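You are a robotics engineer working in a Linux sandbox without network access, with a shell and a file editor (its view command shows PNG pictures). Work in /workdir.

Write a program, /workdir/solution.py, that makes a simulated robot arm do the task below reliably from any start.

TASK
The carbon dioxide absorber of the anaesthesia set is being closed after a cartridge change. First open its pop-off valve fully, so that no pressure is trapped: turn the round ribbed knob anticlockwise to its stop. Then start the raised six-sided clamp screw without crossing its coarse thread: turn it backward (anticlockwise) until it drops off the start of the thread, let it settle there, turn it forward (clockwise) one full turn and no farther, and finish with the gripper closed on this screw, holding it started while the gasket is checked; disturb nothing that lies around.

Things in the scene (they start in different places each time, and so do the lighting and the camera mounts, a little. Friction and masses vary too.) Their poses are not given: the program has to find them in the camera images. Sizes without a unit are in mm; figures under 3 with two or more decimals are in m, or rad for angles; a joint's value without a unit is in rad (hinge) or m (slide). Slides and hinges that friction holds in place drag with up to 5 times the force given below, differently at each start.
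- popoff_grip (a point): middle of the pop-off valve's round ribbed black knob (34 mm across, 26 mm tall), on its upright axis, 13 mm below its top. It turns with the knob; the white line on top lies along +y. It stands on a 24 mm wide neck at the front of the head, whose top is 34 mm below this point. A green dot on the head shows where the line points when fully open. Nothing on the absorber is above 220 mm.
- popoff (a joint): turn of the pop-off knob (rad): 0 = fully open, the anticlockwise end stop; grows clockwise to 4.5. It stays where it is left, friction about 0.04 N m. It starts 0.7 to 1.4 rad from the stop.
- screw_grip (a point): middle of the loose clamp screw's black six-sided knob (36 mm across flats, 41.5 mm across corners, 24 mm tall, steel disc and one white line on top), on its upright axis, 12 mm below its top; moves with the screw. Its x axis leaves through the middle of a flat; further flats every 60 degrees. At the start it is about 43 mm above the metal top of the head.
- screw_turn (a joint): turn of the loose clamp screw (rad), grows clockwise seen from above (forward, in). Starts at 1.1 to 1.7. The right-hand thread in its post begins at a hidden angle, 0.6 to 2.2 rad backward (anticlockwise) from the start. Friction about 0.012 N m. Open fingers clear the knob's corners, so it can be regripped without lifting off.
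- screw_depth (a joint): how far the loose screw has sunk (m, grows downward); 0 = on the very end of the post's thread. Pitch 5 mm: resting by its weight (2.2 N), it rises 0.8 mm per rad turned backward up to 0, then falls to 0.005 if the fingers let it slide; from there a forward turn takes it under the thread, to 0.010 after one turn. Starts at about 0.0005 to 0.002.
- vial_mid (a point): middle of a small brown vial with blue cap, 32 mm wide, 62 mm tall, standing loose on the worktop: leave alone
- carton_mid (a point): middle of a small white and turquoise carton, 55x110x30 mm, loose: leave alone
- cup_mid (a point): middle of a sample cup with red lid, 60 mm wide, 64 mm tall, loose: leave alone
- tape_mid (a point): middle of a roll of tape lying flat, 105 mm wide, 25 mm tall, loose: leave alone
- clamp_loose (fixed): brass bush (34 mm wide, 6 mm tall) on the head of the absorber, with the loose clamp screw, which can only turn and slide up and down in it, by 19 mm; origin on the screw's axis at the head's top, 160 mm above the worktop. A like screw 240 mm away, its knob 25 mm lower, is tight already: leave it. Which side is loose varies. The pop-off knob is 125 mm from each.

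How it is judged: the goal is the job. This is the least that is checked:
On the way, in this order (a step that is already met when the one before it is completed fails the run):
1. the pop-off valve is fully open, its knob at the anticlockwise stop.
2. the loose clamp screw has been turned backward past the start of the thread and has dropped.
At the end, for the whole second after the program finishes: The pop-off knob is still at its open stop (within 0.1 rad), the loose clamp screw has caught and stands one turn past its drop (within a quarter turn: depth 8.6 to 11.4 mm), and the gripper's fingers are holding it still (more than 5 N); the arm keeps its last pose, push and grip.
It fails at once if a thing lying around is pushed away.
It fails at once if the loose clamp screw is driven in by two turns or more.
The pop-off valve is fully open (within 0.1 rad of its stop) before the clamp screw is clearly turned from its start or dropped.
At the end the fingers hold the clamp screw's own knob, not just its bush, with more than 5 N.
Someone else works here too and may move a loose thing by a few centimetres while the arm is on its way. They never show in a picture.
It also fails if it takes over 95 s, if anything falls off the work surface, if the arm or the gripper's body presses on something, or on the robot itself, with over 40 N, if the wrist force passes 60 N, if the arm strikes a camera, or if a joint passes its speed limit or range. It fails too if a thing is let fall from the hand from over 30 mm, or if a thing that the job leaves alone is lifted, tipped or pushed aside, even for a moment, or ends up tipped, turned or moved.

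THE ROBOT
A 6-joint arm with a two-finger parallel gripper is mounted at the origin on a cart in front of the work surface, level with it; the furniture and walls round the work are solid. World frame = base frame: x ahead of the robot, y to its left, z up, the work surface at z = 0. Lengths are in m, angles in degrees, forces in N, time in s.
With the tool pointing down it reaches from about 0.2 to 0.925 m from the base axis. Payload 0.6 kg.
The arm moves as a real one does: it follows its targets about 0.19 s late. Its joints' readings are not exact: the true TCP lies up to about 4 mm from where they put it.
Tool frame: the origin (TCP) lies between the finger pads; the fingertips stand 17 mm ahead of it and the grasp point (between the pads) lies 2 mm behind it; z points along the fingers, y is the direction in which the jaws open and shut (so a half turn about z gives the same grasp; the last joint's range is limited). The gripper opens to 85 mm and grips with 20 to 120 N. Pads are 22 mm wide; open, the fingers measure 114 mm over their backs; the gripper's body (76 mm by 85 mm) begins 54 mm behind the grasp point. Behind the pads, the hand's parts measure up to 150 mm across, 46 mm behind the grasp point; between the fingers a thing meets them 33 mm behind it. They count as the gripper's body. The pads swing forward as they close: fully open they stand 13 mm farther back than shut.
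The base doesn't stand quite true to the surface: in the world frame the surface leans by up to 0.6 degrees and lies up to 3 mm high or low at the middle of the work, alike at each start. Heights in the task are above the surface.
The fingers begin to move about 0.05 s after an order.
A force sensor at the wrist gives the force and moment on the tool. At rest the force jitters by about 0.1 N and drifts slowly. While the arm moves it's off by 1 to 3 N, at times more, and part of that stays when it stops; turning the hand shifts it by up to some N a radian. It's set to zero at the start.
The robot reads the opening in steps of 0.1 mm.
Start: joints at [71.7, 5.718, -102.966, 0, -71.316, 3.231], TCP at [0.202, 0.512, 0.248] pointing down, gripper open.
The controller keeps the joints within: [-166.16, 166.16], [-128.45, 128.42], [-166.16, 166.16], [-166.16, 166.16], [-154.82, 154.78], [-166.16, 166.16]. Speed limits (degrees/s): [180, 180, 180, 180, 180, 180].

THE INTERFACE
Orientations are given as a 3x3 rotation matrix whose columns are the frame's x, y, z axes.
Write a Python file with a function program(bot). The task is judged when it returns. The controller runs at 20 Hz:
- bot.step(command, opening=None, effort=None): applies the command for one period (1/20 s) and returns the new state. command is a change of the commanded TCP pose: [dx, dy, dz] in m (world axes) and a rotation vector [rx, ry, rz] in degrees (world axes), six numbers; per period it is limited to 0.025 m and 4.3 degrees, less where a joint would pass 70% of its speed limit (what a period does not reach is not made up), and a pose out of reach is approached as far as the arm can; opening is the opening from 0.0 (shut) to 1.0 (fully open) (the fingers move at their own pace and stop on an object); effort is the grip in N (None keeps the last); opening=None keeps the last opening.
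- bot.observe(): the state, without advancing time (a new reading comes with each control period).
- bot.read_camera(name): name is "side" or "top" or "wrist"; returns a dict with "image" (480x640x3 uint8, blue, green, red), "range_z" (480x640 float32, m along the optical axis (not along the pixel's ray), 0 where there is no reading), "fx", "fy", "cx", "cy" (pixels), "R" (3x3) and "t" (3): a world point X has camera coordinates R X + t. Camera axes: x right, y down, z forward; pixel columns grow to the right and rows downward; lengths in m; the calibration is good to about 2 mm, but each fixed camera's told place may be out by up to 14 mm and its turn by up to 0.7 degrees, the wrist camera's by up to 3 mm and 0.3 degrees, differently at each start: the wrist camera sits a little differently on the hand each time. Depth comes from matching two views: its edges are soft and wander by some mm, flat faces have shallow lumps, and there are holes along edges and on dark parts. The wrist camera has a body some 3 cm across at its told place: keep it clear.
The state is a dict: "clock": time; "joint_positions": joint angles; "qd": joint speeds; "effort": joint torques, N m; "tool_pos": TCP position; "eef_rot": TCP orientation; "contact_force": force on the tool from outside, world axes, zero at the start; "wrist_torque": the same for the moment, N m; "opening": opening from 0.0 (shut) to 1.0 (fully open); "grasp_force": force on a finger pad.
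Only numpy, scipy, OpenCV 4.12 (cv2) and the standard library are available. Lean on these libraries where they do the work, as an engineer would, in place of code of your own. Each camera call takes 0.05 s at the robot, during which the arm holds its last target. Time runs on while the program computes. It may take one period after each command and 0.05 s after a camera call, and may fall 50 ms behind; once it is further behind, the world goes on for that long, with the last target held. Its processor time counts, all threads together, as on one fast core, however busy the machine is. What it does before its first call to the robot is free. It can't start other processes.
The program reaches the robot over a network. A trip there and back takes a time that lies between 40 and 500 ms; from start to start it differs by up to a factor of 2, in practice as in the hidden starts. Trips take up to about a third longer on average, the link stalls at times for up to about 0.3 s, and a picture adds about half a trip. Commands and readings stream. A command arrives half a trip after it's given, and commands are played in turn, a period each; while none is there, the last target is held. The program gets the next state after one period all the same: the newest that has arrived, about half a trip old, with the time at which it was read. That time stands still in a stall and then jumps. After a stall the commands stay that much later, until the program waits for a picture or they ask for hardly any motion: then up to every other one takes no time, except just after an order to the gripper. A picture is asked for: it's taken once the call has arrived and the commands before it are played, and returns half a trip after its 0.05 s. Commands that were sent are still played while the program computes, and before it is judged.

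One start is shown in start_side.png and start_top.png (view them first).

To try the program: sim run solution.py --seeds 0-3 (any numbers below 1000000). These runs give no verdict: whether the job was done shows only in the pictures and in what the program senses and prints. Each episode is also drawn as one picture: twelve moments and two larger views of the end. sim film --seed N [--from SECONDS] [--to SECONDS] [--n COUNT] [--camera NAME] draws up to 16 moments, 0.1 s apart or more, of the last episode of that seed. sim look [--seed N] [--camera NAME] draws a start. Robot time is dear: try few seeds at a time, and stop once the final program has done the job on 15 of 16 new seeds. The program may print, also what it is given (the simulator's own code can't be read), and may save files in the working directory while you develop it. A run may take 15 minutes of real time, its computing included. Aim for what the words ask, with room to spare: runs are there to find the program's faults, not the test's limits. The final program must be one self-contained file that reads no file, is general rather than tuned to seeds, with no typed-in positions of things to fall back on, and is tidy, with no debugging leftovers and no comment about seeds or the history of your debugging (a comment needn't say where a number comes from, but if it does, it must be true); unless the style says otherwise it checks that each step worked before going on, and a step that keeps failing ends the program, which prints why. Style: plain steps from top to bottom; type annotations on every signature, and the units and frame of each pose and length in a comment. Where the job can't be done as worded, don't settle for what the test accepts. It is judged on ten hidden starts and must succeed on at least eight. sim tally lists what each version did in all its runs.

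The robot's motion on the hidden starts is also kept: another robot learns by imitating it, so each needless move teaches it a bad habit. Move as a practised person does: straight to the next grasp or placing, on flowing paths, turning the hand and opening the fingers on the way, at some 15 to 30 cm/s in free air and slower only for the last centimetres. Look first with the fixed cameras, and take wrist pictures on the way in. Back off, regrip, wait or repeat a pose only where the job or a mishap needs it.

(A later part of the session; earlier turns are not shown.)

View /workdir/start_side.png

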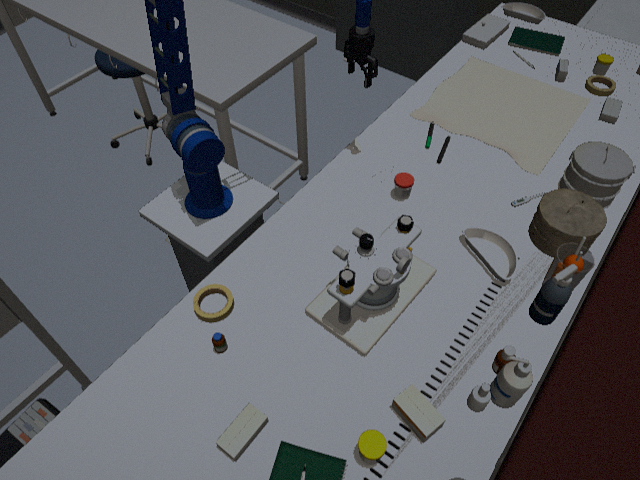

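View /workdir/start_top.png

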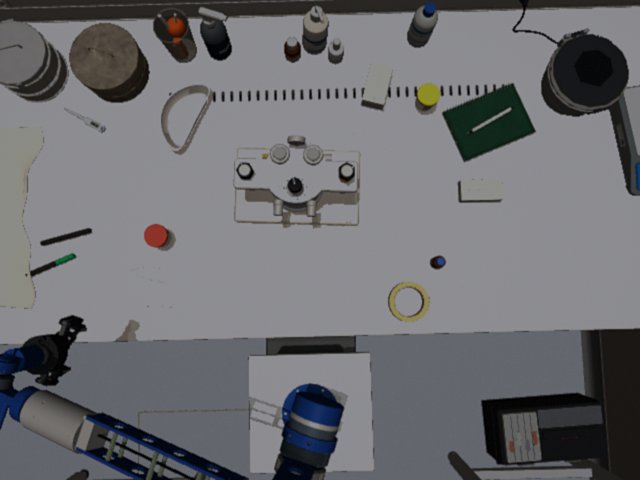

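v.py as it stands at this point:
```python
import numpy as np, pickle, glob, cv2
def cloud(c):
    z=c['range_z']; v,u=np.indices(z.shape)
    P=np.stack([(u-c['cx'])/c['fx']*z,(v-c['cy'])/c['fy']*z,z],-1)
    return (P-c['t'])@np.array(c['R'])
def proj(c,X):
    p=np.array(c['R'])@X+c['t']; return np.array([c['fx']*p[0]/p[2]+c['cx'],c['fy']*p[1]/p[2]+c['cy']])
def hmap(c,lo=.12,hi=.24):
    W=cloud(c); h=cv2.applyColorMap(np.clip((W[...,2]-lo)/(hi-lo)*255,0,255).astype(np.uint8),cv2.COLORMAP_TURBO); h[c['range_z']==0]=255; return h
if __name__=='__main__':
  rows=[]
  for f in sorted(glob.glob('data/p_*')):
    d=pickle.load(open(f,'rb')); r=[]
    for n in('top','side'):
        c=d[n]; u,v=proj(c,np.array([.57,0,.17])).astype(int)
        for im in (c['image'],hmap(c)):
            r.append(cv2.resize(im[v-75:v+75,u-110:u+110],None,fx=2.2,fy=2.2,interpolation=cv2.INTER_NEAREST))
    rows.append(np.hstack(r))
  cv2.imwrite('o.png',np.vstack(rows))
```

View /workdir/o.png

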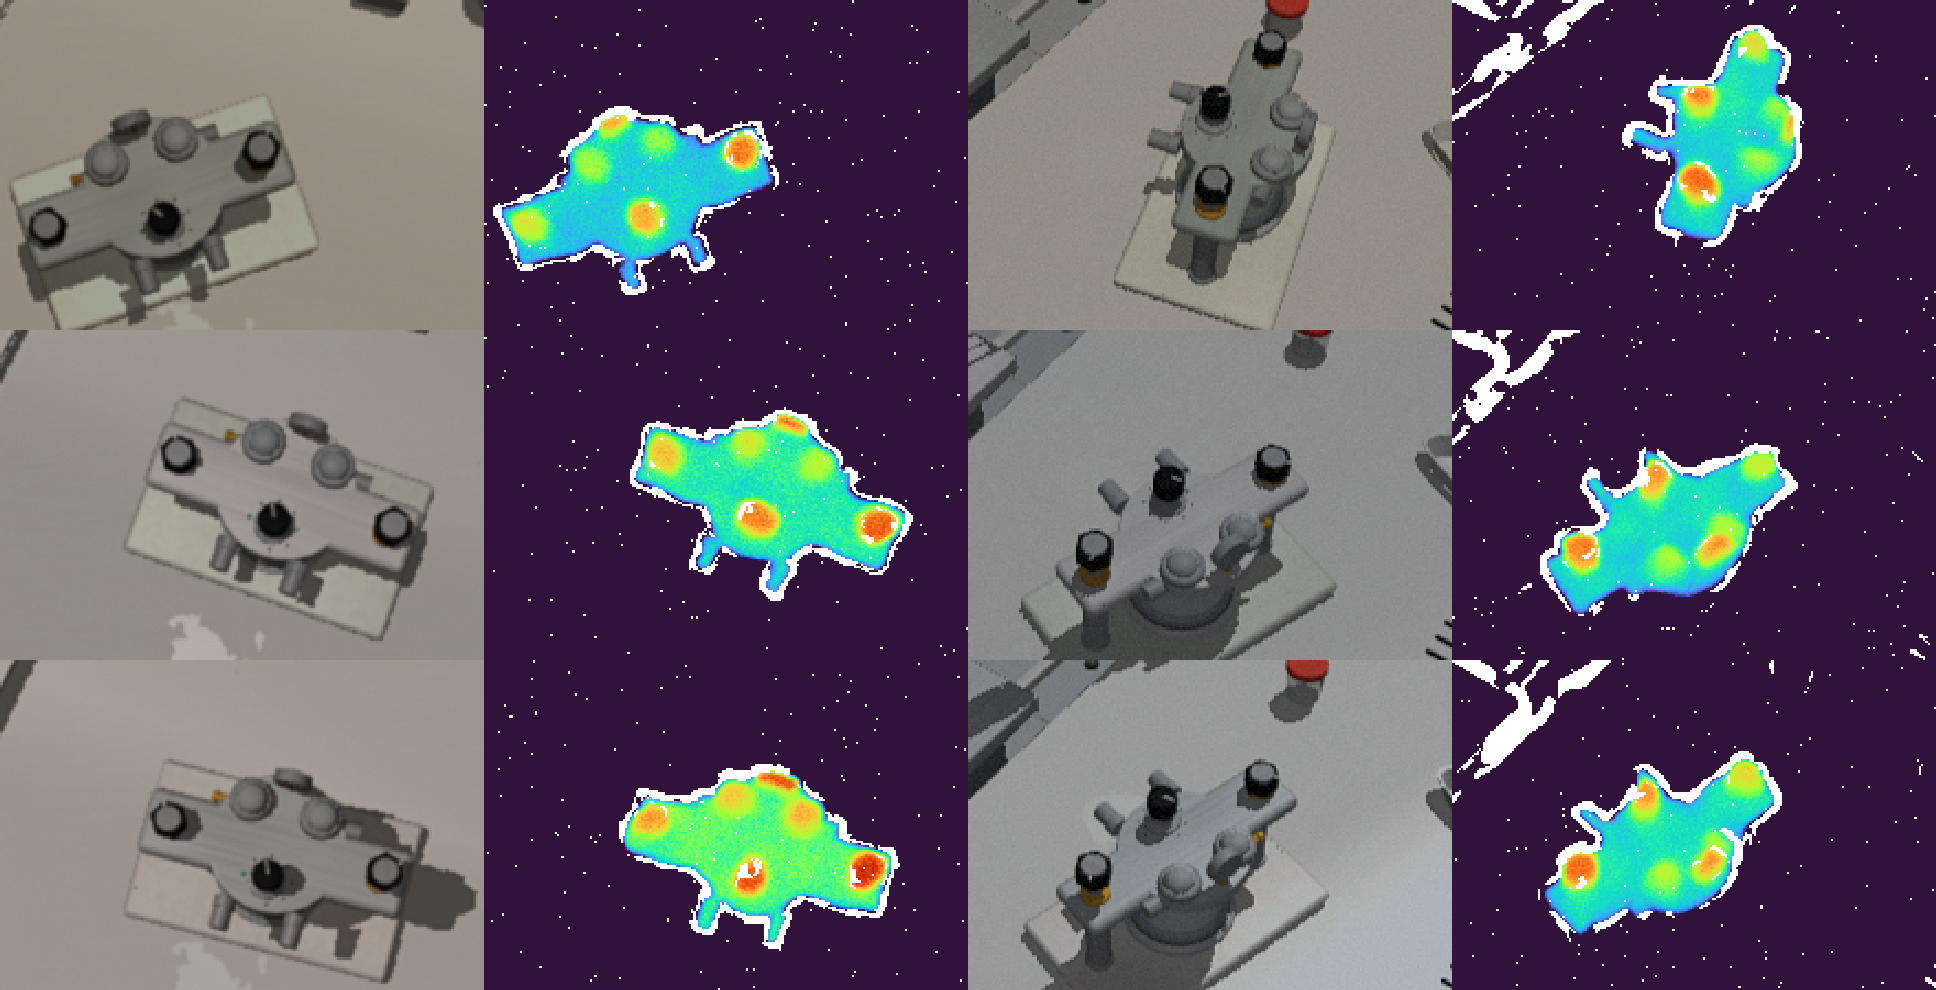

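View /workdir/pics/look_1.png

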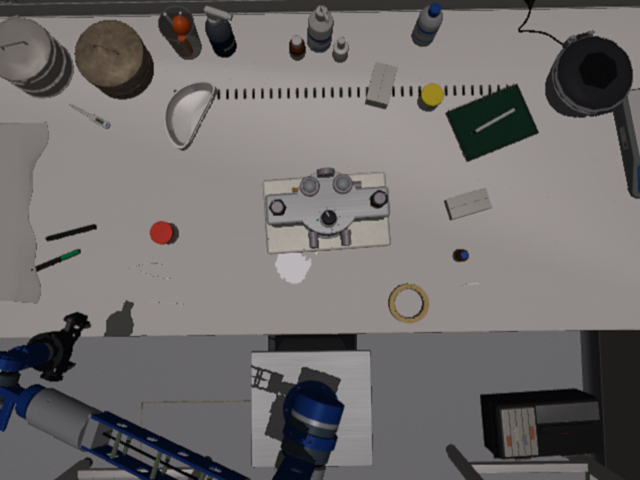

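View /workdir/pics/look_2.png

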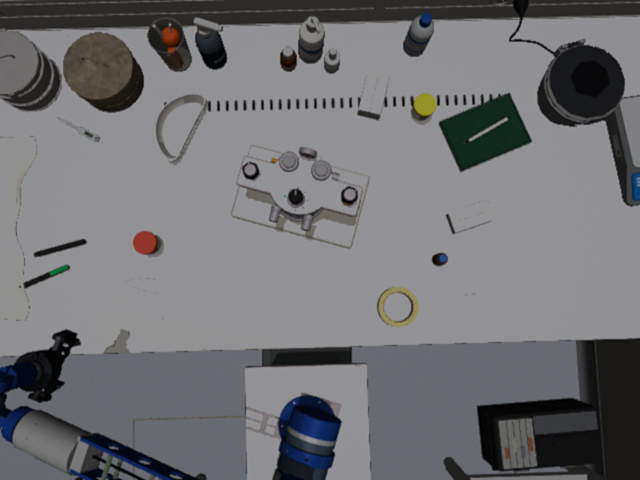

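```bash
cd /workdir; cat > coarse.py <<'E'
import numpy as np, cv2, itertools, pickle
from scipy import ndimage
from scipy.spatial.transform import Rotation
def cloud(c):
    z=c['range_z']; v,u=np.indices(z.shape,dtype=np.float32)
    P=np.stack([(u-c['cx'])/c['fx']*z,(v-c['cy'])/c['fy']*z,z],-1)
    W=(P-c['t'])@np.array(c['R']); W[z==0]=np.nan
    return W
def onplane(c,px,z):
    R=np.array(c['R']); eye=-R.T@c['t']; d=R.T@np.array([(px[0]-c['cx'])/c['fx'],(px[1]-c['cy'])/c['fy'],1]); return eye+d*(z-eye[2])/d[2]
def coarse(c):
    H=cloud(c)[...,2]
    g=c['image'].max(2).astype(np.float32)
    bg=cv2.morphologyEx(g,cv2.MORPH_CLOSE,np.ones((25,25),np.uint8))
    dark=np.clip((0.5-g/(bg+1))/0.2,0,1)
    k=cv2.getStructuringElement(cv2.MORPH_ELLIPSE,(19,19)).astype(np.float32)
    sc=cv2.GaussianBlur(cv2.filter2D(dark,-1,k/k.sum()),(0,0),1.5)
    pk=np.argwhere((sc==cv2.dilate(sc,np.ones((21,21),np.uint8)))&(sc>.12))
    cand=[]
    for v,u in pk:
        h=H[max(v-4,0):v+5,max(u-4,0):u+5]; h=h[np.isfinite(h)]
        if len(h)>5 and .16<np.median(h)<.25: cand.append(((u,v),np.median(h),sc[v,u]))
    best=None
    for p,l,t in itertools.permutations(cand,3):
        if l[1]<=t[1]: continue
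        P,L,T=onplane(c,p[0],.2),onplane(c,l[0],.208),onplane(c,t[0],.183)
        e=np.linalg.norm([np.linalg.norm((P-L)[:2])-.125,np.linalg.norm((P-T)[:2])-.125,np.linalg.norm((T-L)[:2])-.24])
        if best is None or e<best[0]: best=(e,P,L,T,p,l,t,len(cand))
    return best
E
python3 -c "
from coarse import *
import glob
np.set_printoptions(precision=4)
for f in glob.glob('data/p_*'): print(coarse(pickle.load(open(f,'rb'))['top']))"
cat coarse.py > probe2.py; cat >> probe2.py <<'E'
def Rz(y):
    y=np.radians(y); return np.array([[np.cos(y),np.sin(y),0],[np.sin(y),-np.cos(y),0],[0,0,-1]])
def program(bot):
    d={'top':bot.read_camera('top'),'w':[],'log':[]}
    b=coarse(d['top']); print(b); P,L=b[1],b[2]
    s=bot.observe(); cur=np.r_[s['tool_pos'],np.degrees(np.arctan2(s['eef_rot'][1,0],s['eef_rot'][0,0]))]
    def go(g,T,op=None,wait=8):
        nonlocal cur
        a=cur.copy(); n=int(T*20)
        for i in range(1,n+1+wait):
            t=min(i/n,1); x=a+(np.array(g)-a)*(3*t*t-2*t**3); e=x-cur; cur=x
            s=bot.step([*e[:3],0,0,e[3]],op); d['log'].append((cur.copy(),s))
        d['w'].append((bot.read_camera('wrist'),bot.observe())); print(cur,s['tool_pos'],s['contact_force'],s['wrist_torque'],s['opening'],s['clock'])
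    go([*P[:2],.30,-40],2.8,.7)
    go([*P[:2],.25,-40],.6)
    go([*L[:2],.26,0],1)
    go([*L[:2],.26,130],1.8)
    go([*L[:2],.26,-140],3.5,.45)
    pickle.dump(d,open('data/q_%d.pkl'%int(abs(d['top']['t'][0])*1e6),'wb'))
E
```

```text
(np.float64(0.001332235542431554), array([ 0.5091, -0.0291,  0.2   ]), array([ 0.5062, -0.1536,  0.208 ]), array([0.5759, 0.0772, 0.183 ]), ((np.int64(318), np.int64(210)), np.float64(0.21320813490636664), np.float32(0.64614767)), ((np.int64(371), np.int64(209)), np.float64(0.22122225371147614), np.float32(0.37566504)), ((np.int64(273), np.int64(185)), np.float64(0.20198091163633028), np.float32(0.3853253)), 8)
(np.float64(0.0007340011094267758), array([ 0.5373, -0.0317,  0.2   ]), array([ 0.5285, -0.1559,  0.208 ]), array([0.612 , 0.0691, 0.183 ]), ((np.int64(325), np.int64(203)), np.float64(0.20751377455017264), np.float32(0.6755239)), ((np.int64(379), np.int64(206)), np.float64(0.214589426909165), np.float32(0.40497825)), ((np.int64(282), np.int64(173)), np.float64(0.1962976996924382), np.float32(0.37292567)), 5)
(np.float64(0.006055540377095076), array([0.5085, 0.0856, 0.2   ]), array([ 0.5767, -0.0144,  0.208 ]), array([0.5064, 0.2103, 0.183 ]), ((np.int64(270), np.int64(198)), np.float64(0.1988153925414848), np.float32(0.6735785)), ((np.int64(313), np.int64(167)), np.float64(0.20884425257780453), np.float32(0.3913587)), ((np.int64(217), np.int64(201)), np.float64(0.1854953702633751), np.float32(0.36211973)), 4)
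```

```bash
cd /workdir; sim run probe2.py --seeds 3,5 ; cat > v2.py <<'E'
from v import *
for k,f in enumerate(sorted(glob.glob('data/q_*'))):
    d=pickle.load(open(f,'rb'))
    w=[d['w'][i][0] for i in (0,1,2,4)]
    cv2.imwrite('o%d.png'%k,np.vstack([np.hstack([c['image'] for c in w[:3]]),np.hstack([hmap(c,.15,.225) for c in w[:3]]),np.hstack([d['w'][3][0]['image'],w[3]['image'],hmap(w[3],.15,.33)])]))
E
python3 v2.py
```

View /workdir/o0.png

View /workdir/o1.png

```text
seed 3: ran (14.22 s)
  peaks (forces smoothed over 0.04 s; joint_speed as a share of its limit): {'wrist_N': 0.48, 'joint_speed': 0.45}
  printed:
    (np.float64(0.0035543341084140556), array([ 0.48061705, -0.0618552 ,  0.2       ]), array([ 0.52288409, -0.17672758,  0.208     ]), array([0.510532  , 0.06101406, 0.183     ]), ((np.int64(329), np.int64(218)), np.float64(0.2140600610969279), np.float32(0.5768828)), ((np.int64(378), np.int64(199)), np.float64(0.2243936488340711), np.float32(0.36667767)), ((np.int64(277), np.int64(207)), np.float64(0.20117051951694576), np.float32(0.27627534)), 4)
    [  0.48061705  -0.0618552    0.3        -40.        ] [ 0.48014872 -0.06024915  0.30055777] [-0.09987937 -0.96097747 -0.30282536] [-0.02911156  0.00897525 -0.02197703] 0.6999765807962529 3.3167
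    [  0.48061705  -0.0618552    0.25       -40.        ] [ 0.48087786 -0.06129016  0.25160475] [-0.44897462 -0.70831761 -0.16836466] [ 0.00509427 -0.0051874  -0.02057456] 0.6999765807962529 4.5583
    [ 0.52288409 -0.17672758  0.26        0.        ] [ 0.52251113 -0.17541309  0.26005952] [-0.05815135 -0.3120113  -0.1355098 ] [-0.00745911 -0.00731217 -0.00345651] 0.6999765807962529 6.1667
    [  0.52288409  -0.17672758   0.26       130.        ] [ 0.52309259 -0.17608112  0.26065422] [-0.43223117 -0.04094452 -0.77054778] [-0.0220133   0.00668979  0.01092551] 0.6999765807962529 8.55
    [   0.52288409   -0.17672758    0.26       -140.        ] [ 0.52309041 -0.17621579  0.26071039] [-0.60562863 -0.41897588 -0.6466615 ] [-0.01318363  0.00622543  0.00769466] 0.44936768149882905 12.6583
seed 5: ran (13.92 s)
  peaks (forces smoothed over 0.04 s; joint_speed as a share of its limit): {'wrist_N': 0.47, 'joint_speed': 0.45}
  printed:
    (np.float64(0.006163381763844282), array([0.54419877, 0.05744789, 0.2       ]), array([0.5955585, 0.1687327, 0.208    ]), array([ 0.55879792, -0.06361408,  0.183     ]), ((np.int64(279), np.int64(195)), np.float64(0.18648703515029158), np.float32(0.59820724)), ((np.int64(231), np.int64(174)), np.float64(0.19808162234196913), np.float32(0.3460749)), ((np.int64(330), np.int64(189)), np.float64(0.17529427754054497), np.float32(0.29568535)), 8)
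    [  0.54419877   0.05744789   0.3        -40.        ] [0.54235912 0.0605139  0.30031768] [ 0.85127222 -0.97265007  0.87775204] [-0.04647333 -0.07393325 -0.04357099] 0.6999765807962529 3.3
    [  0.54419877   0.05744789   0.25       -40.        ] [0.54442887 0.05802072 0.25160079] [ 1.13011189 -0.37289532  0.38143026] [-0.02572991 -0.06930346 -0.06027341] 0.6999765807962529 4.475
    [0.5955585 0.1687327 0.26      0.       ] [0.59542192 0.16852258 0.26042879] [ 0.84742246 -0.19963609  0.01107773] [-0.02199017 -0.06096211 -0.03907165] 0.6999765807962529 6.025
    [  0.5955585   0.1687327   0.26      130.       ] [0.59574432 0.16926649 0.26067115] [-0.17969733 -0.62472588  0.037857  ] [-0.01413433  0.02202628 -0.00036185] 0.6999765807962529 8.3667
    [   0.5955585    0.1687327    0.26      -140.       ] [0.59578727 0.16934315 0.26065731] [ 0.62553125 -1.64863541  0.07507945] [-0.09985835 -0.02154838 -0.07191225] 0.44936768149882905 12.4167
seed 3 drawn, picture: /workdir/pics/film_5_3.png
seed 5 drawn, picture: /workdir/pics/film_5_5.png
2 run
```

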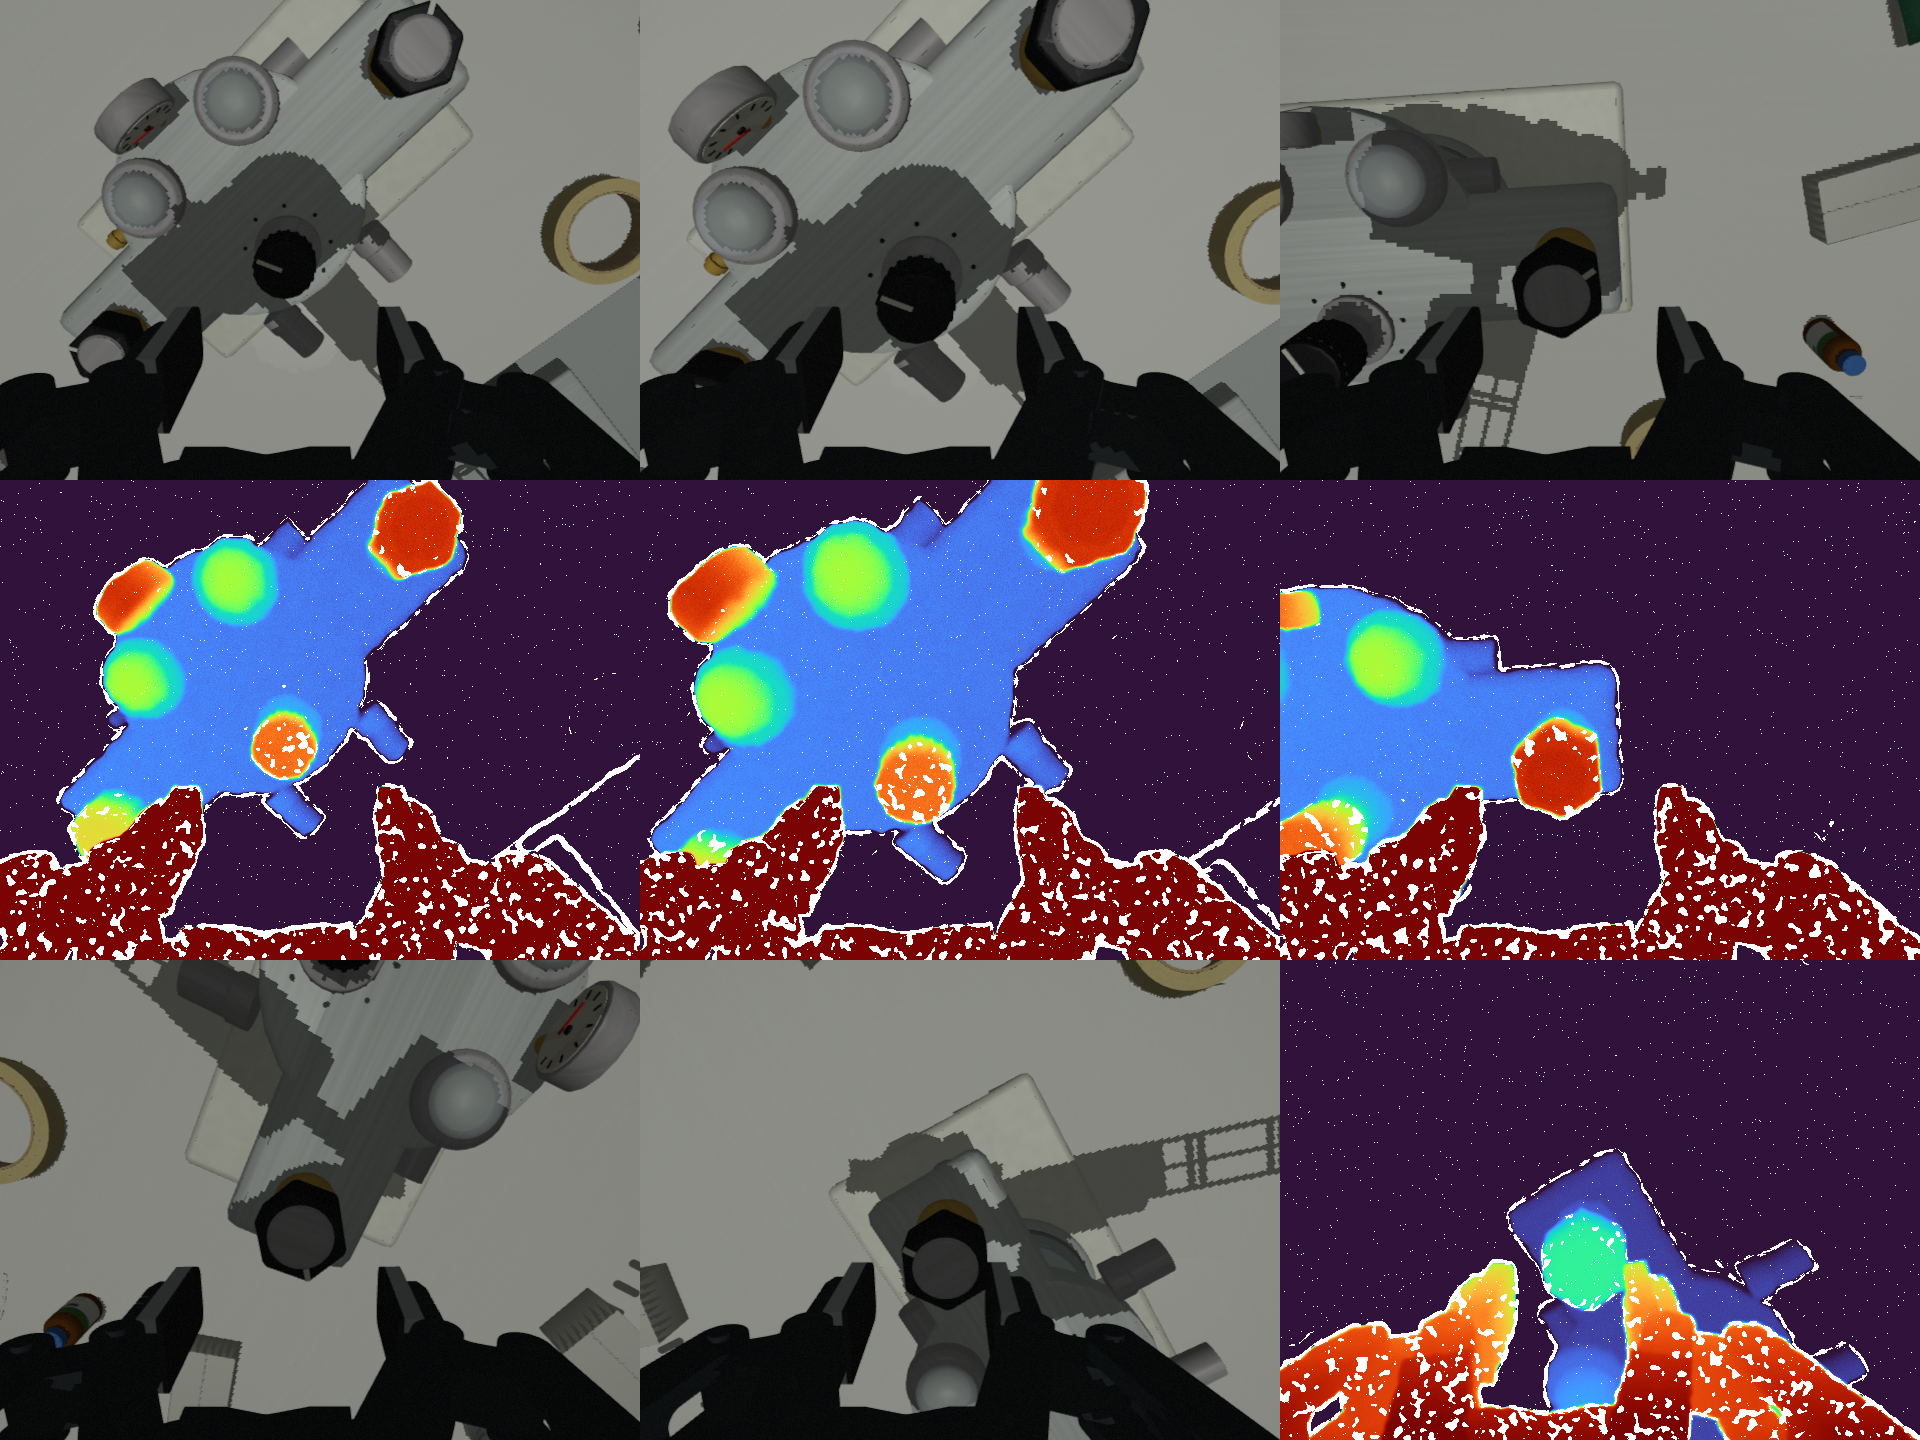

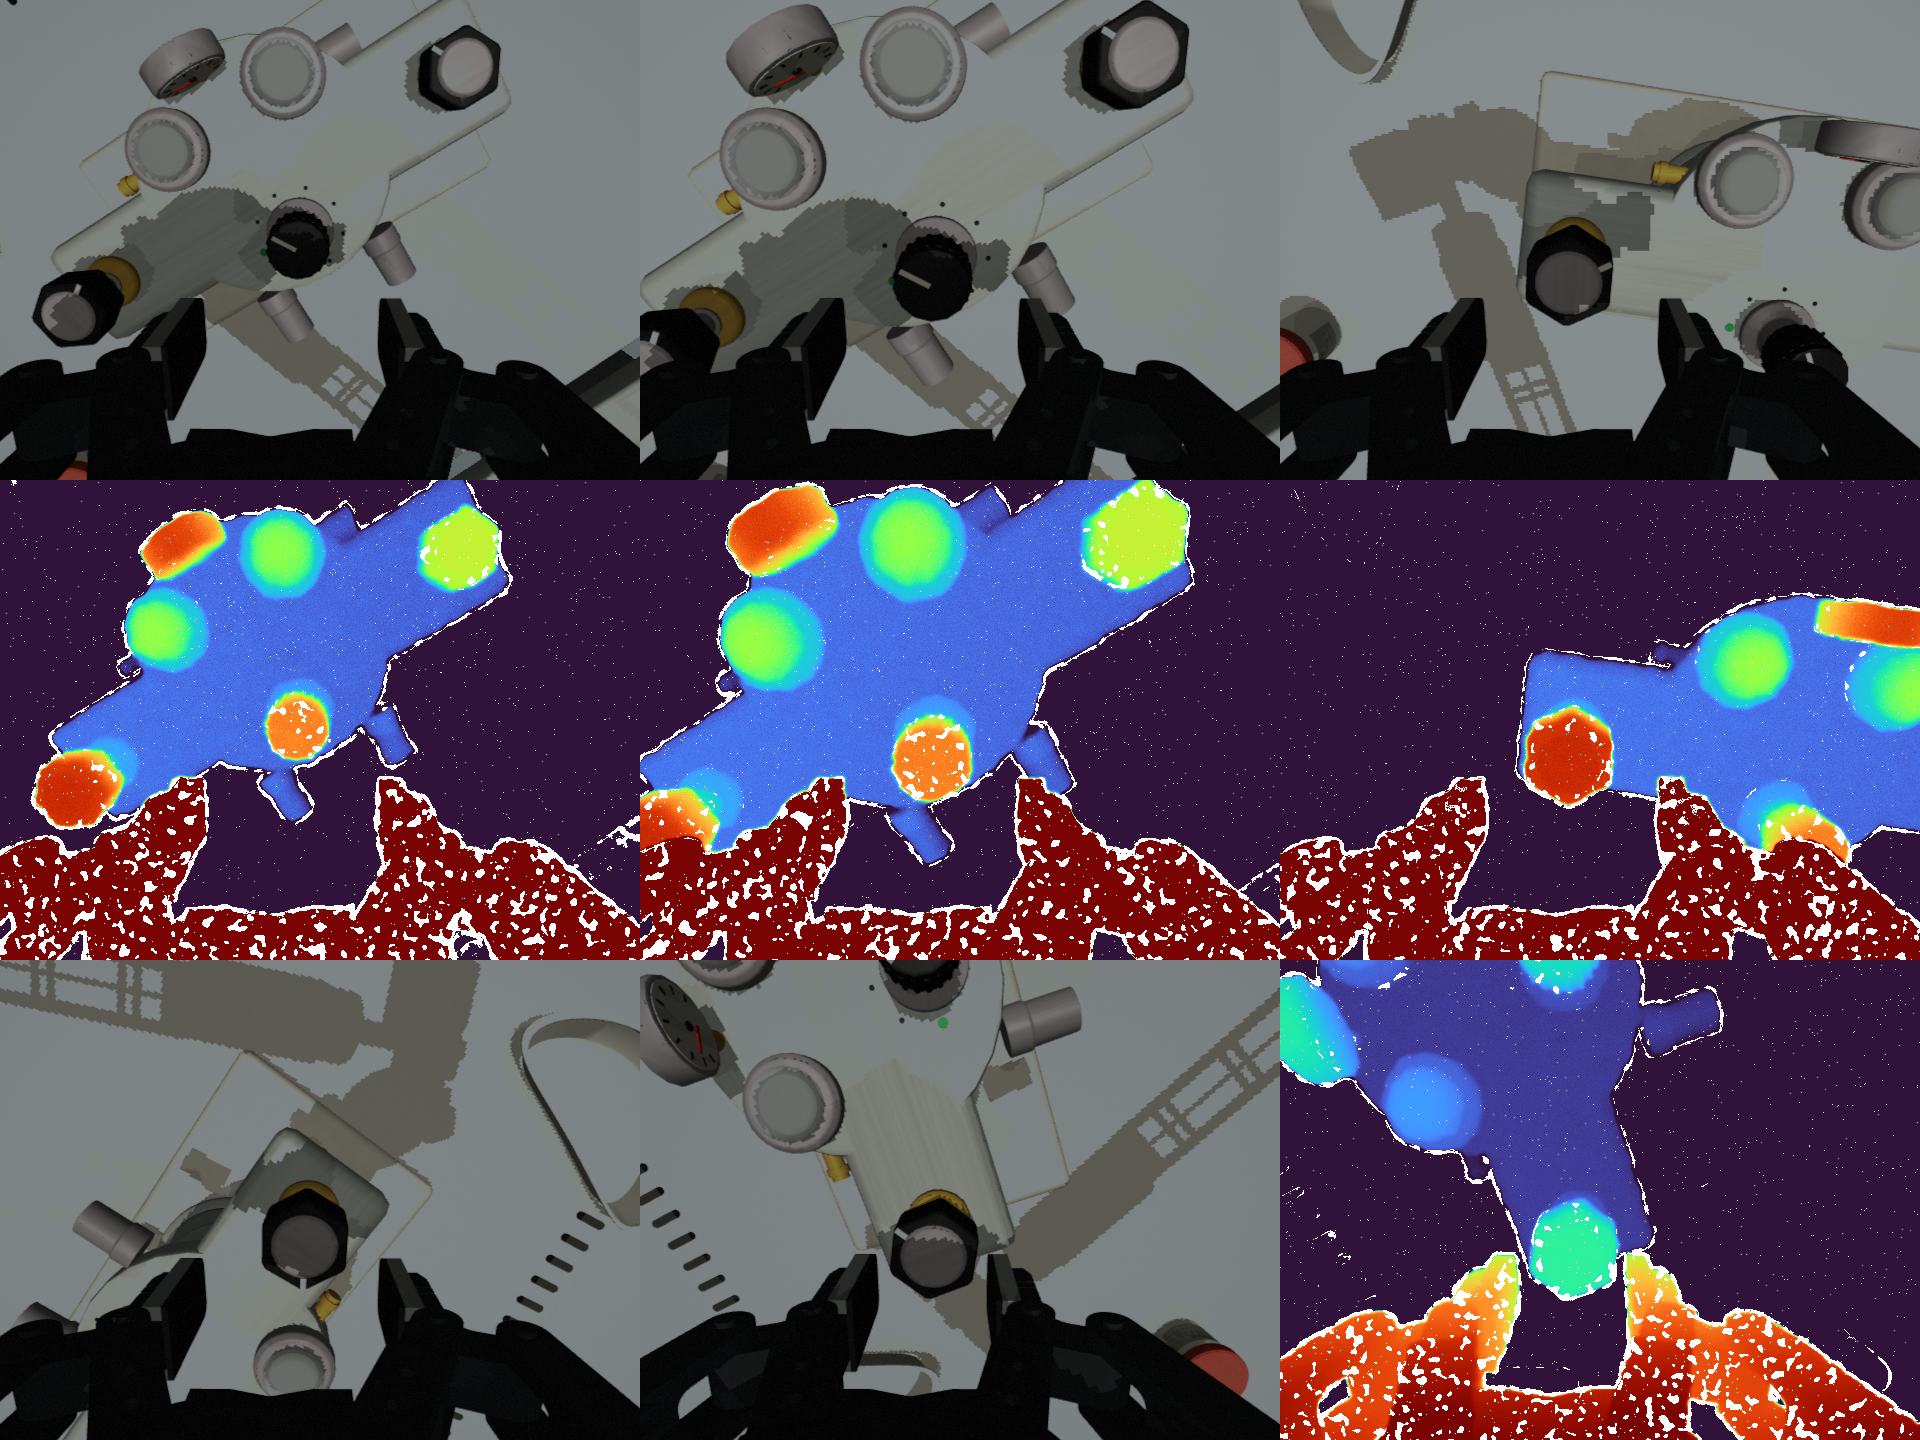

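```bash
cd /workdir; cat > fine.py <<'E'
from coarse import *
from scipy.optimize import least_squares
def sample(c,img,X):
    p=X@np.array(c['R']).T+c['t']
    return cv2.remap(img,(c['fx']*p[...,0]/p[...,2]+c['cx']).astype(np.float32),(c['fy']*p[...,1]/p[...,2]+c['cy']).astype(np.float32),cv2.INTER_LINEAR)
def ortho(c,img,C,half=.03,res=.0002):
    a=np.arange(half,-half,-res); X=np.stack(np.broadcast_arrays(C[0]+a[:,None],C[1]+a[None],C[2]),-1); return sample(c,img,X)
A=np.radians(np.arange(360))
U=np.stack([np.cos(A),np.sin(A),0*A],-1)
def polar(c,img,C,r): return sample(c,img,C+U[:,None]*r[None,:,None])
def top(c,g):
    W=cloud(c); near=np.hypot(W[...,0]-g[0],W[...,1]-g[1])<.04
    z=W[near&(abs(W[...,2]-g[2])<.012)][:,2]; z=np.percentile(z,70)
    m=near&(abs(W[...,2]-z)<.003)
    xy=W[m][:,:2]; h=cv2.convexHull((xy*1000).astype(np.float32)); M=cv2.moments(h); C=np.array([M['m10'],M['m01']])/M['m00']/1000
    z=np.median(W[np.hypot(W[...,0]-C[0],W[...,1]-C[1])<.011][:,2])
    return np.r_[C,z],W
def disc(c,C,r0=.011,r1=.0175,sign=-1):
    g=np.log(cv2.GaussianBlur(c['image'].astype(np.float32).mean(2),(0,0),.7)+10)
    g=cv2.GaussianBlur(c['image'].astype(np.float32).mean(2),(0,0),.7)
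    r=np.arange(r0,r1,.0001); P=polar(c,g,C,r); e=r[np.argmax(sign*np.gradient(ndimage.gaussian_filter1d(P,2,axis=1),axis=1),1)]
    pts=U[:,:2]*e[:,None]*1000
    f=least_squares(lambda x:np.linalg.norm(pts-x[:2],axis=1)-x[2],[0,0,np.median(e)*1000],loss='cauchy',f_scale=.2)
    return C+np.r_[f.x[:2]/1000,0],f.x[2],np.mean(abs(f.fun)<.4)
if __name__=='__main__':
  import glob
  np.set_printoptions(precision=2,suppress=True); rows=[]
  for f in sorted(glob.glob('data/q_*')):
    d=pickle.load(open(f,'rb')); b=coarse(d['top']); row=[]; M=[];Y=[]
    for i,(c,s) in enumerate(d['w']):
        g=np.r_[b[1][:2],.207] if i<2 else np.r_[b[2][:2],.216]
        C,W=top(c,g); D=disc(c,C) if i>1 else disc(c,C,.0155,.0195,1)
        rr=np.hypot(W[...,0]-C[0],W[...,1]-C[1]); hz=np.median(W[(rr<.05)&(abs(W[...,2]-.16)<.006)][:,2])
        print(i,C*1000,D[0]*1000,D[1:],hz, s['eef_rot'].T@(-c['R'].T@c['t']-s['tool_pos'])*1000)
        o=cv2.convertScaleAbs(ortho(c,c['image'],C),alpha=2); cv2.circle(o,(150,150),85,(0,0,255)); cv2.circle(o,(150,150),2,(0,0,255)); row.append(o)
        if i>1: M.append(np.c_[np.eye(2),s['eef_rot'][:2,:2]]);Y.append(D[0][:2]*1000)
        T=(W-s['tool_pos'])@s['eef_rot']*1000
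        for sg in(1,-1):
            m=(T[...,2]<22)&(T[...,2]>-12)&(sg*T[...,1]>s['opening']*42.5+1.5)&(sg*T[...,1]<s['opening']*42.5+6)&(T[...,0]>5)&(T[...,0]<20)
            m2=(T[...,2]<5)&(T[...,2]>-15)&(abs(T[...,0])<6)&(abs(sg*T[...,1]-s['opening']*42.5)<5)
            print('    finger',np.median(T[m][:,0]).round(2),m.sum(),np.median(T[m2][:,1]).round(2),m2.sum(),end='')
        print()
    x=np.linalg.lstsq(np.vstack(M),np.hstack(Y))[0]; print(x,np.vstack(M)@x-np.hstack(Y))
    rows.append(np.hstack(row))
  cv2.imwrite('o.png',np.vstack(rows))
E
python3 fine.py
```

View /workdir/o.png

```text
0 [482.23 -50.69 208.17] [482.47 -51.37 208.17] (np.float64(16.653198111552395), np.float64(0.625)) 0.16148344242319285 [  67.95    9.34 -126.74]
    finger 11.07 294 29.74 290    finger 11.01 282 -30.26 578
1 [472.49 -59.22 207.3 ] [472.3  -59.08 207.3 ] (np.float64(17.474721175411695), np.float64(0.23055555555555557)) 0.16140244442673587 [  68.16    9.38 -126.96]
    finger 11.28 297 29.69 272    finger 11.42 291 -30.36 585
2 [ 519.8  -179.08  217.11] [ 519.75 -178.77  217.11] (np.float64(15.173621136659575), np.float64(0.24444444444444444)) 0.16143207022943057 [  67.98    9.44 -126.57]
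    finger 10.88 320 29.67 234    finger 11.24 301 -30.23 739
3 [ 529.17 -168.03  317.23] [ 528.76 -167.3   317.23] (np.float64(11.705073458658216), np.float64(0.5083333333333333)) 0.16144850453663712 [  68.12    9.52 -126.77]
    finger 11.06 317 29.83 326    finger 11.49 296 -30.26 666
4 [ 522.46 -169.58  217.91] [ 521.74 -169.3   217.91] (np.float64(13.917146671431398), np.float64(0.9722222222222222)) 0.16106132244540955 [  68.15    9.32 -126.8 ]
    finger 11.17 364 19.0 127    finger 11.47 389 -19.43 499
[ 523.46 -171.64   -1.21    5.48] [ 2.5   1.65  0.12 -2.87 -2.62  1.22]
0 [548.17  57.06 361.91] [548.49  56.78 361.91] (np.float64(15.822400677299397), np.float64(0.6416666666666667)) 0.15943600978284703 [  67.49    9.13 -126.63]
    finger 12.36 282 30.33 354    finger 12.38 318 -29.77 650
1 [544.79  57.83 206.39] [544.78  57.47 206.39] (np.float64(16.679059688151792), np.float64(0.24166666666666667)) 0.15968181398211487 [  68.14    9.39 -126.92]
    finger 13.03 365 30.33 287    finger 13.05 273 -29.67 615
2 [599.12 165.99 318.08] [599.5  165.98 318.08] (np.float64(11.298868702281503), np.float64(0.5416666666666666)) 0.1603838175931026 [  68.04    9.59 -126.65]
    finger 12.93 291 30.35 302    finger 12.99 293 -29.63 618
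3 [597.94 171.19 217.08] [597.52 174.38 217.08] (np.float64(13.933591606979693), np.float64(0.8666666666666667)) 0.16035156365396008 [  68.14    9.5  -126.76]
    finger 12.87 351 30.46 357    finger 13.32 298 -29.75 699
4 [599.74 174.13 217.03] [598.83 173.14 217.03] (np.float64(15.873332171053383), np.float64(0.325)) 0.16043239465246759 [  68.15    9.26 -126.76]
    finger 13.11 429 19.68 107    finger 13.11 397 -19.01 377
[598.6  171.23   0.8    2.14] [-0.11  3.11  2.6  -1.45 -2.5  -1.66]
```

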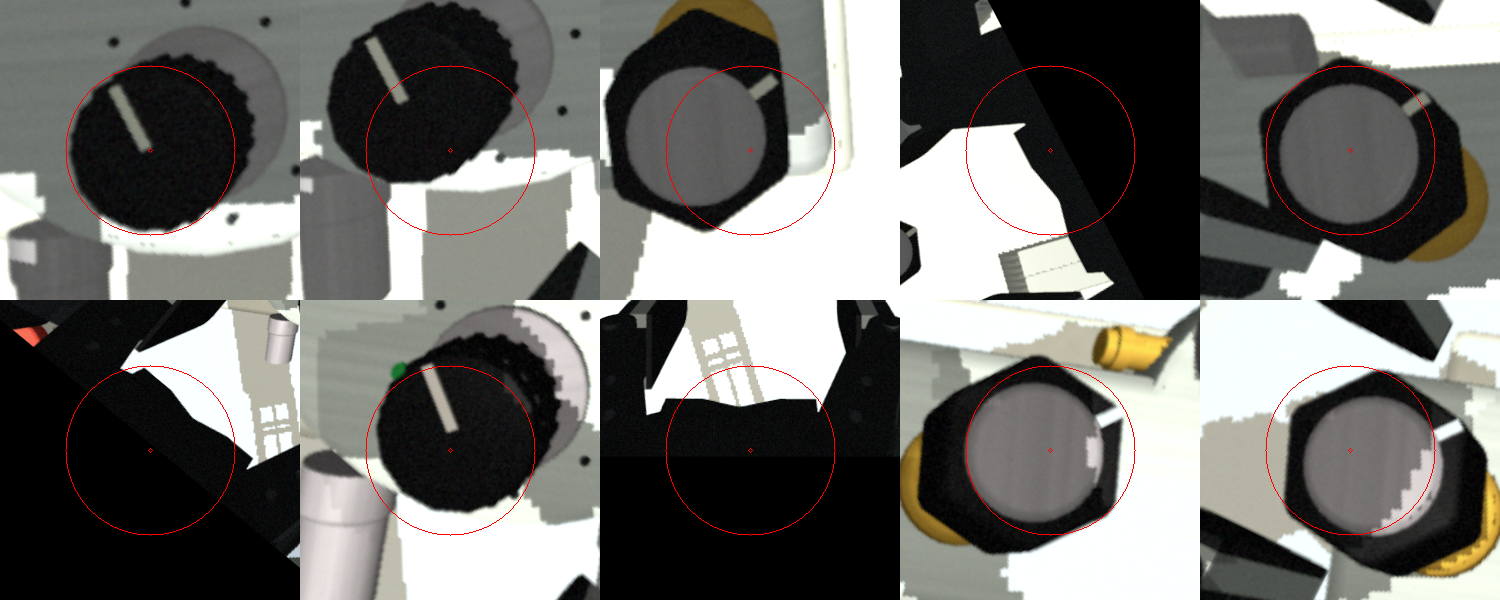

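```bash
cd /workdir; python3 - <<'E'
s=open('fine.py').read()
s=s.replace("    xy=W[m][:,:2]; h=","    lab,n=ndimage.label(ndimage.binary_opening(m)); m=lab==1+np.argmax(np.bincount(lab[lab>0])[1:])\n    xy=W[m][:,:2]; h=")
s=s.replace("z=np.median(W[np.hypot(W[...,0]-C[0],W[...,1]-C[1])<.011][:,2])","z=np.median(W[m&(np.hypot(W[...,0]-C[0],W[...,1]-C[1])<.011)][:,2])")
open('fine.py','w').write(s)
E
python3 fine.py; python3 - <<'E'
import pickle,glob,numpy as np
np.set_printoptions(precision=2,suppress=True,linewidth=200)
d=pickle.load(open(sorted(glob.glob('/workdir/data/q_*'))[0],'rb'))
for c,s in d['log'][40:115:2]: print(s['clock'],c*[1e3,1e3,1e3,1],s['tool_pos']*1e3,s['joint_positions'][[0,5]],s['eef_rot'][:2,2]*57.3,s['contact_force'])
print([(s['clock'],round(s['opening']*85,1)) for c,s in d['log'][:16]])
E
```

View /workdir/o.png

```text
0 [482.53 -50.32 208.12] [482.52 -51.2  208.12] (np.float64(16.672121879719686), np.float64(0.6472222222222223)) 0.1614886136603346 [  67.95    9.34 -126.74]
    finger 11.07 294 29.74 290    finger 11.01 282 -30.26 578
1 [482.14 -50.77 208.13] [482.5  -51.54 208.13] (np.float64(16.567118425408896), np.float64(0.6555555555555556)) 0.16160064902182844 [  68.16    9.38 -126.96]
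    finger 11.28 297 29.69 272    finger 11.42 291 -30.36 585
2 [ 523.35 -168.12  217.88] [ 522.86 -168.27  217.88] (np.float64(13.879691267209411), np.float64(0.9722222222222222)) 0.16152351091117806 [  67.98    9.44 -126.57]
    finger 10.88 320 29.67 234    finger 11.24 301 -30.23 739
3 [ 521.36 -167.71  217.84] [ 521.45 -167.74  217.84] (np.float64(13.875450969984726), np.float64(0.975)) 0.16143679929732746 [  68.12    9.52 -126.77]
    finger 11.06 317 29.83 326    finger 11.49 296 -30.26 666
4 [ 521.85 -169.34  217.87] [ 521.75 -169.28  217.87] (np.float64(13.918244903835436), np.float64(0.9722222222222222)) 0.1610606430387197 [  68.15    9.32 -126.8 ]
    finger 11.17 364 19.0 127    finger 11.47 389 -19.43 499
[ 522.   -168.43    0.87   -0.16] [ 0. -0. -0. -0.  0.  0.]
0 [548.09  57.19 206.08] [548.58  56.39 206.08] (np.float64(16.670240422994095), np.float64(0.6055555555555555)) 0.15943511261794915 [  67.49    9.13 -126.63]
    finger 12.36 282 30.33 354    finger 12.38 318 -29.77 650
1 [548.63  56.62 206.36] [548.78  56.14 206.36] (np.float64(16.479164876530486), np.float64(0.6916666666666667)) 0.1596926254786933 [  68.14    9.39 -126.92]
    finger 13.03 365 30.33 287    finger 13.05 273 -29.67 615
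2 [601.22 171.37 217.08] [601.04 171.24 217.08] (np.float64(13.88947835626283), np.float64(0.9583333333333334)) 0.16039664767552214 [  68.04    9.59 -126.65]
    finger 12.93 291 30.35 302    finger 12.99 293 -29.63 618
3 [597.26 174.48 217.06] [597.51 174.48 217.06] (np.float64(13.88834556033223), np.float64(0.9666666666666667)) 0.16036036028020365 [  68.14    9.5  -126.76]
    finger 12.87 351 30.46 357    finger 13.32 298 -29.75 699
4 [596.62 169.59 217.07] [596.56 169.6  217.07] (np.float64(13.921557394540471), np.float64(0.9583333333333334)) 0.16040488168117029 [  68.15    9.26 -126.76]
    finger 13.11 429 19.68 107    finger 13.11 397 -19.01 377
[598.3  171.79   2.74   0.55] [-0.  0.  0. -0. -0. -0.]
2.1833 [431.29  39.44 290.74 -20.82] [392.03 121.74 284.19] [21.58 26.99] [0.07 0.03] [-0.16 -0.54 -0.88]
2.2667 [442.49  16.43 292.85 -25.18] [403.29  98.36 286.43] [17.98 27.85] [0.08 0.03] [ 1.31 -0.3  -0.32]
2.3917 [452.55  -4.22 294.73 -29.09] [419.27  65.01 289.51] [13.   29.19] [0.07 0.02] [-1.35 -0.7   1.53]
2.4667 [461.31 -22.22 296.38 -32.5 ] [428.25  46.22 291.24] [10.28 30.03] [0.07 0.02] [-0.23 -0.73 -0.05]
2.5833 [468.63 -37.24 297.75 -35.34] [441.13  19.2  293.71] [ 6.51 31.37] [0.06 0.01] [ 0.46 -1.03 -1.59]
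2.6917 [474.34 -48.97 298.82 -37.56] [451.72  -3.09 295.72] [ 3.54 32.59] [0.06 0.01] [ 0.82 -0.9  -1.46]
2.7917 [478.3  -57.1  299.57 -39.1 ] [460.17 -20.92 297.31] [ 1.25 33.65] [0.05 0.  ] [ 0.25 -1.58 -0.11]
2.8917 [480.35 -61.31 299.95 -39.9 ] [467.18 -35.77 298.62] [-0.59 34.6 ] [0.04 0.  ] [-0.55 -0.86 -0.79]
2.975 [480.62 -61.86 300.   -40.  ] [472.03 -45.51 299.49] [-1.76 35.25] [0.04 0.  ] [ 0.09 -1.25 -0.85]
3.0833 [480.62 -61.86 300.   -40.  ] [476.73 -54.27 300.19] [-2.79 35.86] [0.03 0.  ] [-1.   -0.9  -0.79]
3.1917 [480.62 -61.86 300.   -40.  ] [479.16 -58.65 300.44] [-3.3  36.19] [0. 0.] [-0.3  -0.88 -0.63]
3.2833 [480.62 -61.86 300.   -40.  ] [479.98 -60.02 300.53] [-3.46 36.31] [-0.  0.] [-0.   -0.86 -0.41]
3.6083 [480.62 -61.86 299.02 -40.  ] [480.72 -60.86 300.7 ] [-3.55 36.4 ] [0. 0.] [-0.46 -0.76 -0.47]
3.7 [480.62 -61.86 292.19 -40.  ] [480.76 -60.97 300.68] [-3.56 36.4 ] [0. 0.] [-0.45 -0.76 -0.45]
3.8083 [480.62 -61.86 281.19 -40.  ] [480.92 -61.1  300.48] [-3.58 36.4 ] [0.01 0.  ] [-0.27 -0.45 -0.2 ]
3.9 [480.62 -61.86 268.81 -40.  ] [481.51 -61.21 298.33] [-3.59 36.4 ] [ 0.11 -0.  ] [-0.1  -0.61  0.35]
4.0083 [480.62 -61.86 257.81 -40.  ] [481.4  -61.26 290.52] [-3.59 36.4 ] [ 0.1 -0. ] [ 0.21 -1.07  0.4 ]
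4.1 [480.62 -61.86 250.98 -40.  ] [481.11 -61.27 280.8 ] [-3.6 36.4] [0.03 0.  ] [-0.15 -0.85  0.29]
4.2 [480.62 -61.86 250.   -40.  ] [480.83 -61.27 269.4 ] [-3.6 36.4] [-0.03  0.01] [ 0.94 -0.51 -0.46]
4.3083 [480.62 -61.86 250.   -40.  ] [480.57 -61.27 259.03] [-3.6 36.4] [-0.08  0.01] [ 0.02 -0.98 -0.53]
4.4083 [480.62 -61.86 250.   -40.  ] [480.49 -61.26 253.7 ] [-3.6 36.4] [-0.1   0.01] [-0.32 -0.7  -0.54]
4.4833 [480.62 -61.86 250.   -40.  ] [480.67 -61.28 252.16] [-3.6 36.4] [-0.06  0.01] [-0.4  -0.6  -0.04]
4.8083 [480.92 -62.69 250.07 -39.71] [480.93 -61.3  250.99] [-3.6 36.4] [0.03 0.  ] [-0.38 -0.6  -0.03]
4.9083 [483.18 -68.83 250.61 -37.57] [480.9  -61.29 250.86] [-3.6 36.4] [0.02 0.  ] [-0.61 -0.41 -0.08]
5.0083 [487.22 -79.8  251.56 -33.75] [480.84 -61.87 250.56] [-3.67 36.03] [-0.02  0.  ] [-0.38 -0.37 -0.19]
5.1167 [492.53 -94.22 252.82 -28.73] [482.04 -65.58 250.49] [-4.1  34.16] [-0.04  0.01] [ 0.29 -0.67 -0.43]
5.2 [ 498.59 -110.7   254.25  -22.99] [484.29 -71.32 251.06] [-4.75 31.44] [-0.02  0.01] [-0.7  -0.35 -0.58]
5.3167 [ 504.91 -127.88  255.75  -17.01] [489.06 -83.84 252.24] [-6.15 25.63] [-0.02  0.01] [ 0.49 -1.07  0.04]
5.4083 [ 510.98 -144.36  257.18  -11.27] [493.92 -96.67 253.39] [-7.55 19.79] [-0.02  0.01] [-0.1  -0.38  0.21]
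5.5083 [ 516.28 -158.78  258.44   -6.25] [ 499.76 -112.24  254.73] [-9.19 12.84] [-0.02  0.01] [-0.23 -0.56 -1.42]
5.6167 [ 520.32 -169.75  259.39   -2.43] [ 506.04 -129.35  256.16] [-10.94   5.21] [-0.02  0.01] [ 0.26 -0.38 -0.38]
5.7 [ 522.58 -175.89  259.93   -0.29] [ 510.74 -142.18  257.24] [-12.21  -0.43] [-0.02  0.01] [-0.53  0.51  0.51]
5.8167 [ 522.88 -176.73  260.      0.  ] [ 516.43 -157.91  258.49] [-13.71  -7.24] [-0.03  0.01] [ 0.55 -0.95 -0.68]
5.9167 [ 522.88 -176.73  260.      0.  ] [ 519.88 -167.69  259.2 ] [-14.63 -11.39] [-0.03  0.01] [-1.06 -0.35 -0.59]
5.9917 [ 522.88 -176.73  260.      0.  ] [ 521.36 -172.07  259.48] [-15.03 -13.26] [-0.04  0.01] [-0.3  -0.44 -0.26]
6.1167 [ 522.88 -176.73  260.      0.  ] [ 522.31 -175.04  259.85] [-15.3  -14.71] [-0.05  0.02] [ 0.1  -0.48 -0.27]
6.425 [ 522.88 -176.73  260.      0.3 ] [ 523.04 -175.8   260.66] [-15.36 -15.36] [0.01 0.  ] [ 0.06 -0.32 -0.22]
6.5167 [ 522.88 -176.73  260.      2.56] [ 523.08 -175.87  260.68] [-15.37 -15.38] [0.01 0.  ] [-0.13 -0.34 -0.1 ]
[(0.1917, 85.0), (0.2417, 85.0), (0.2833, 84.5), (0.3417, 77.2), (0.375, 72.8), (0.4333, 64.8), (0.4917, 59.6), (0.5417, 59.5), (0.5917, 59.5), (0.6417, 59.5), (0.6833, 59.5), (0.7417, 59.5), (0.7917, 59.5), (0.8333, 59.5), (0.8917, 59.5), (0.9417, 59.5)]
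```

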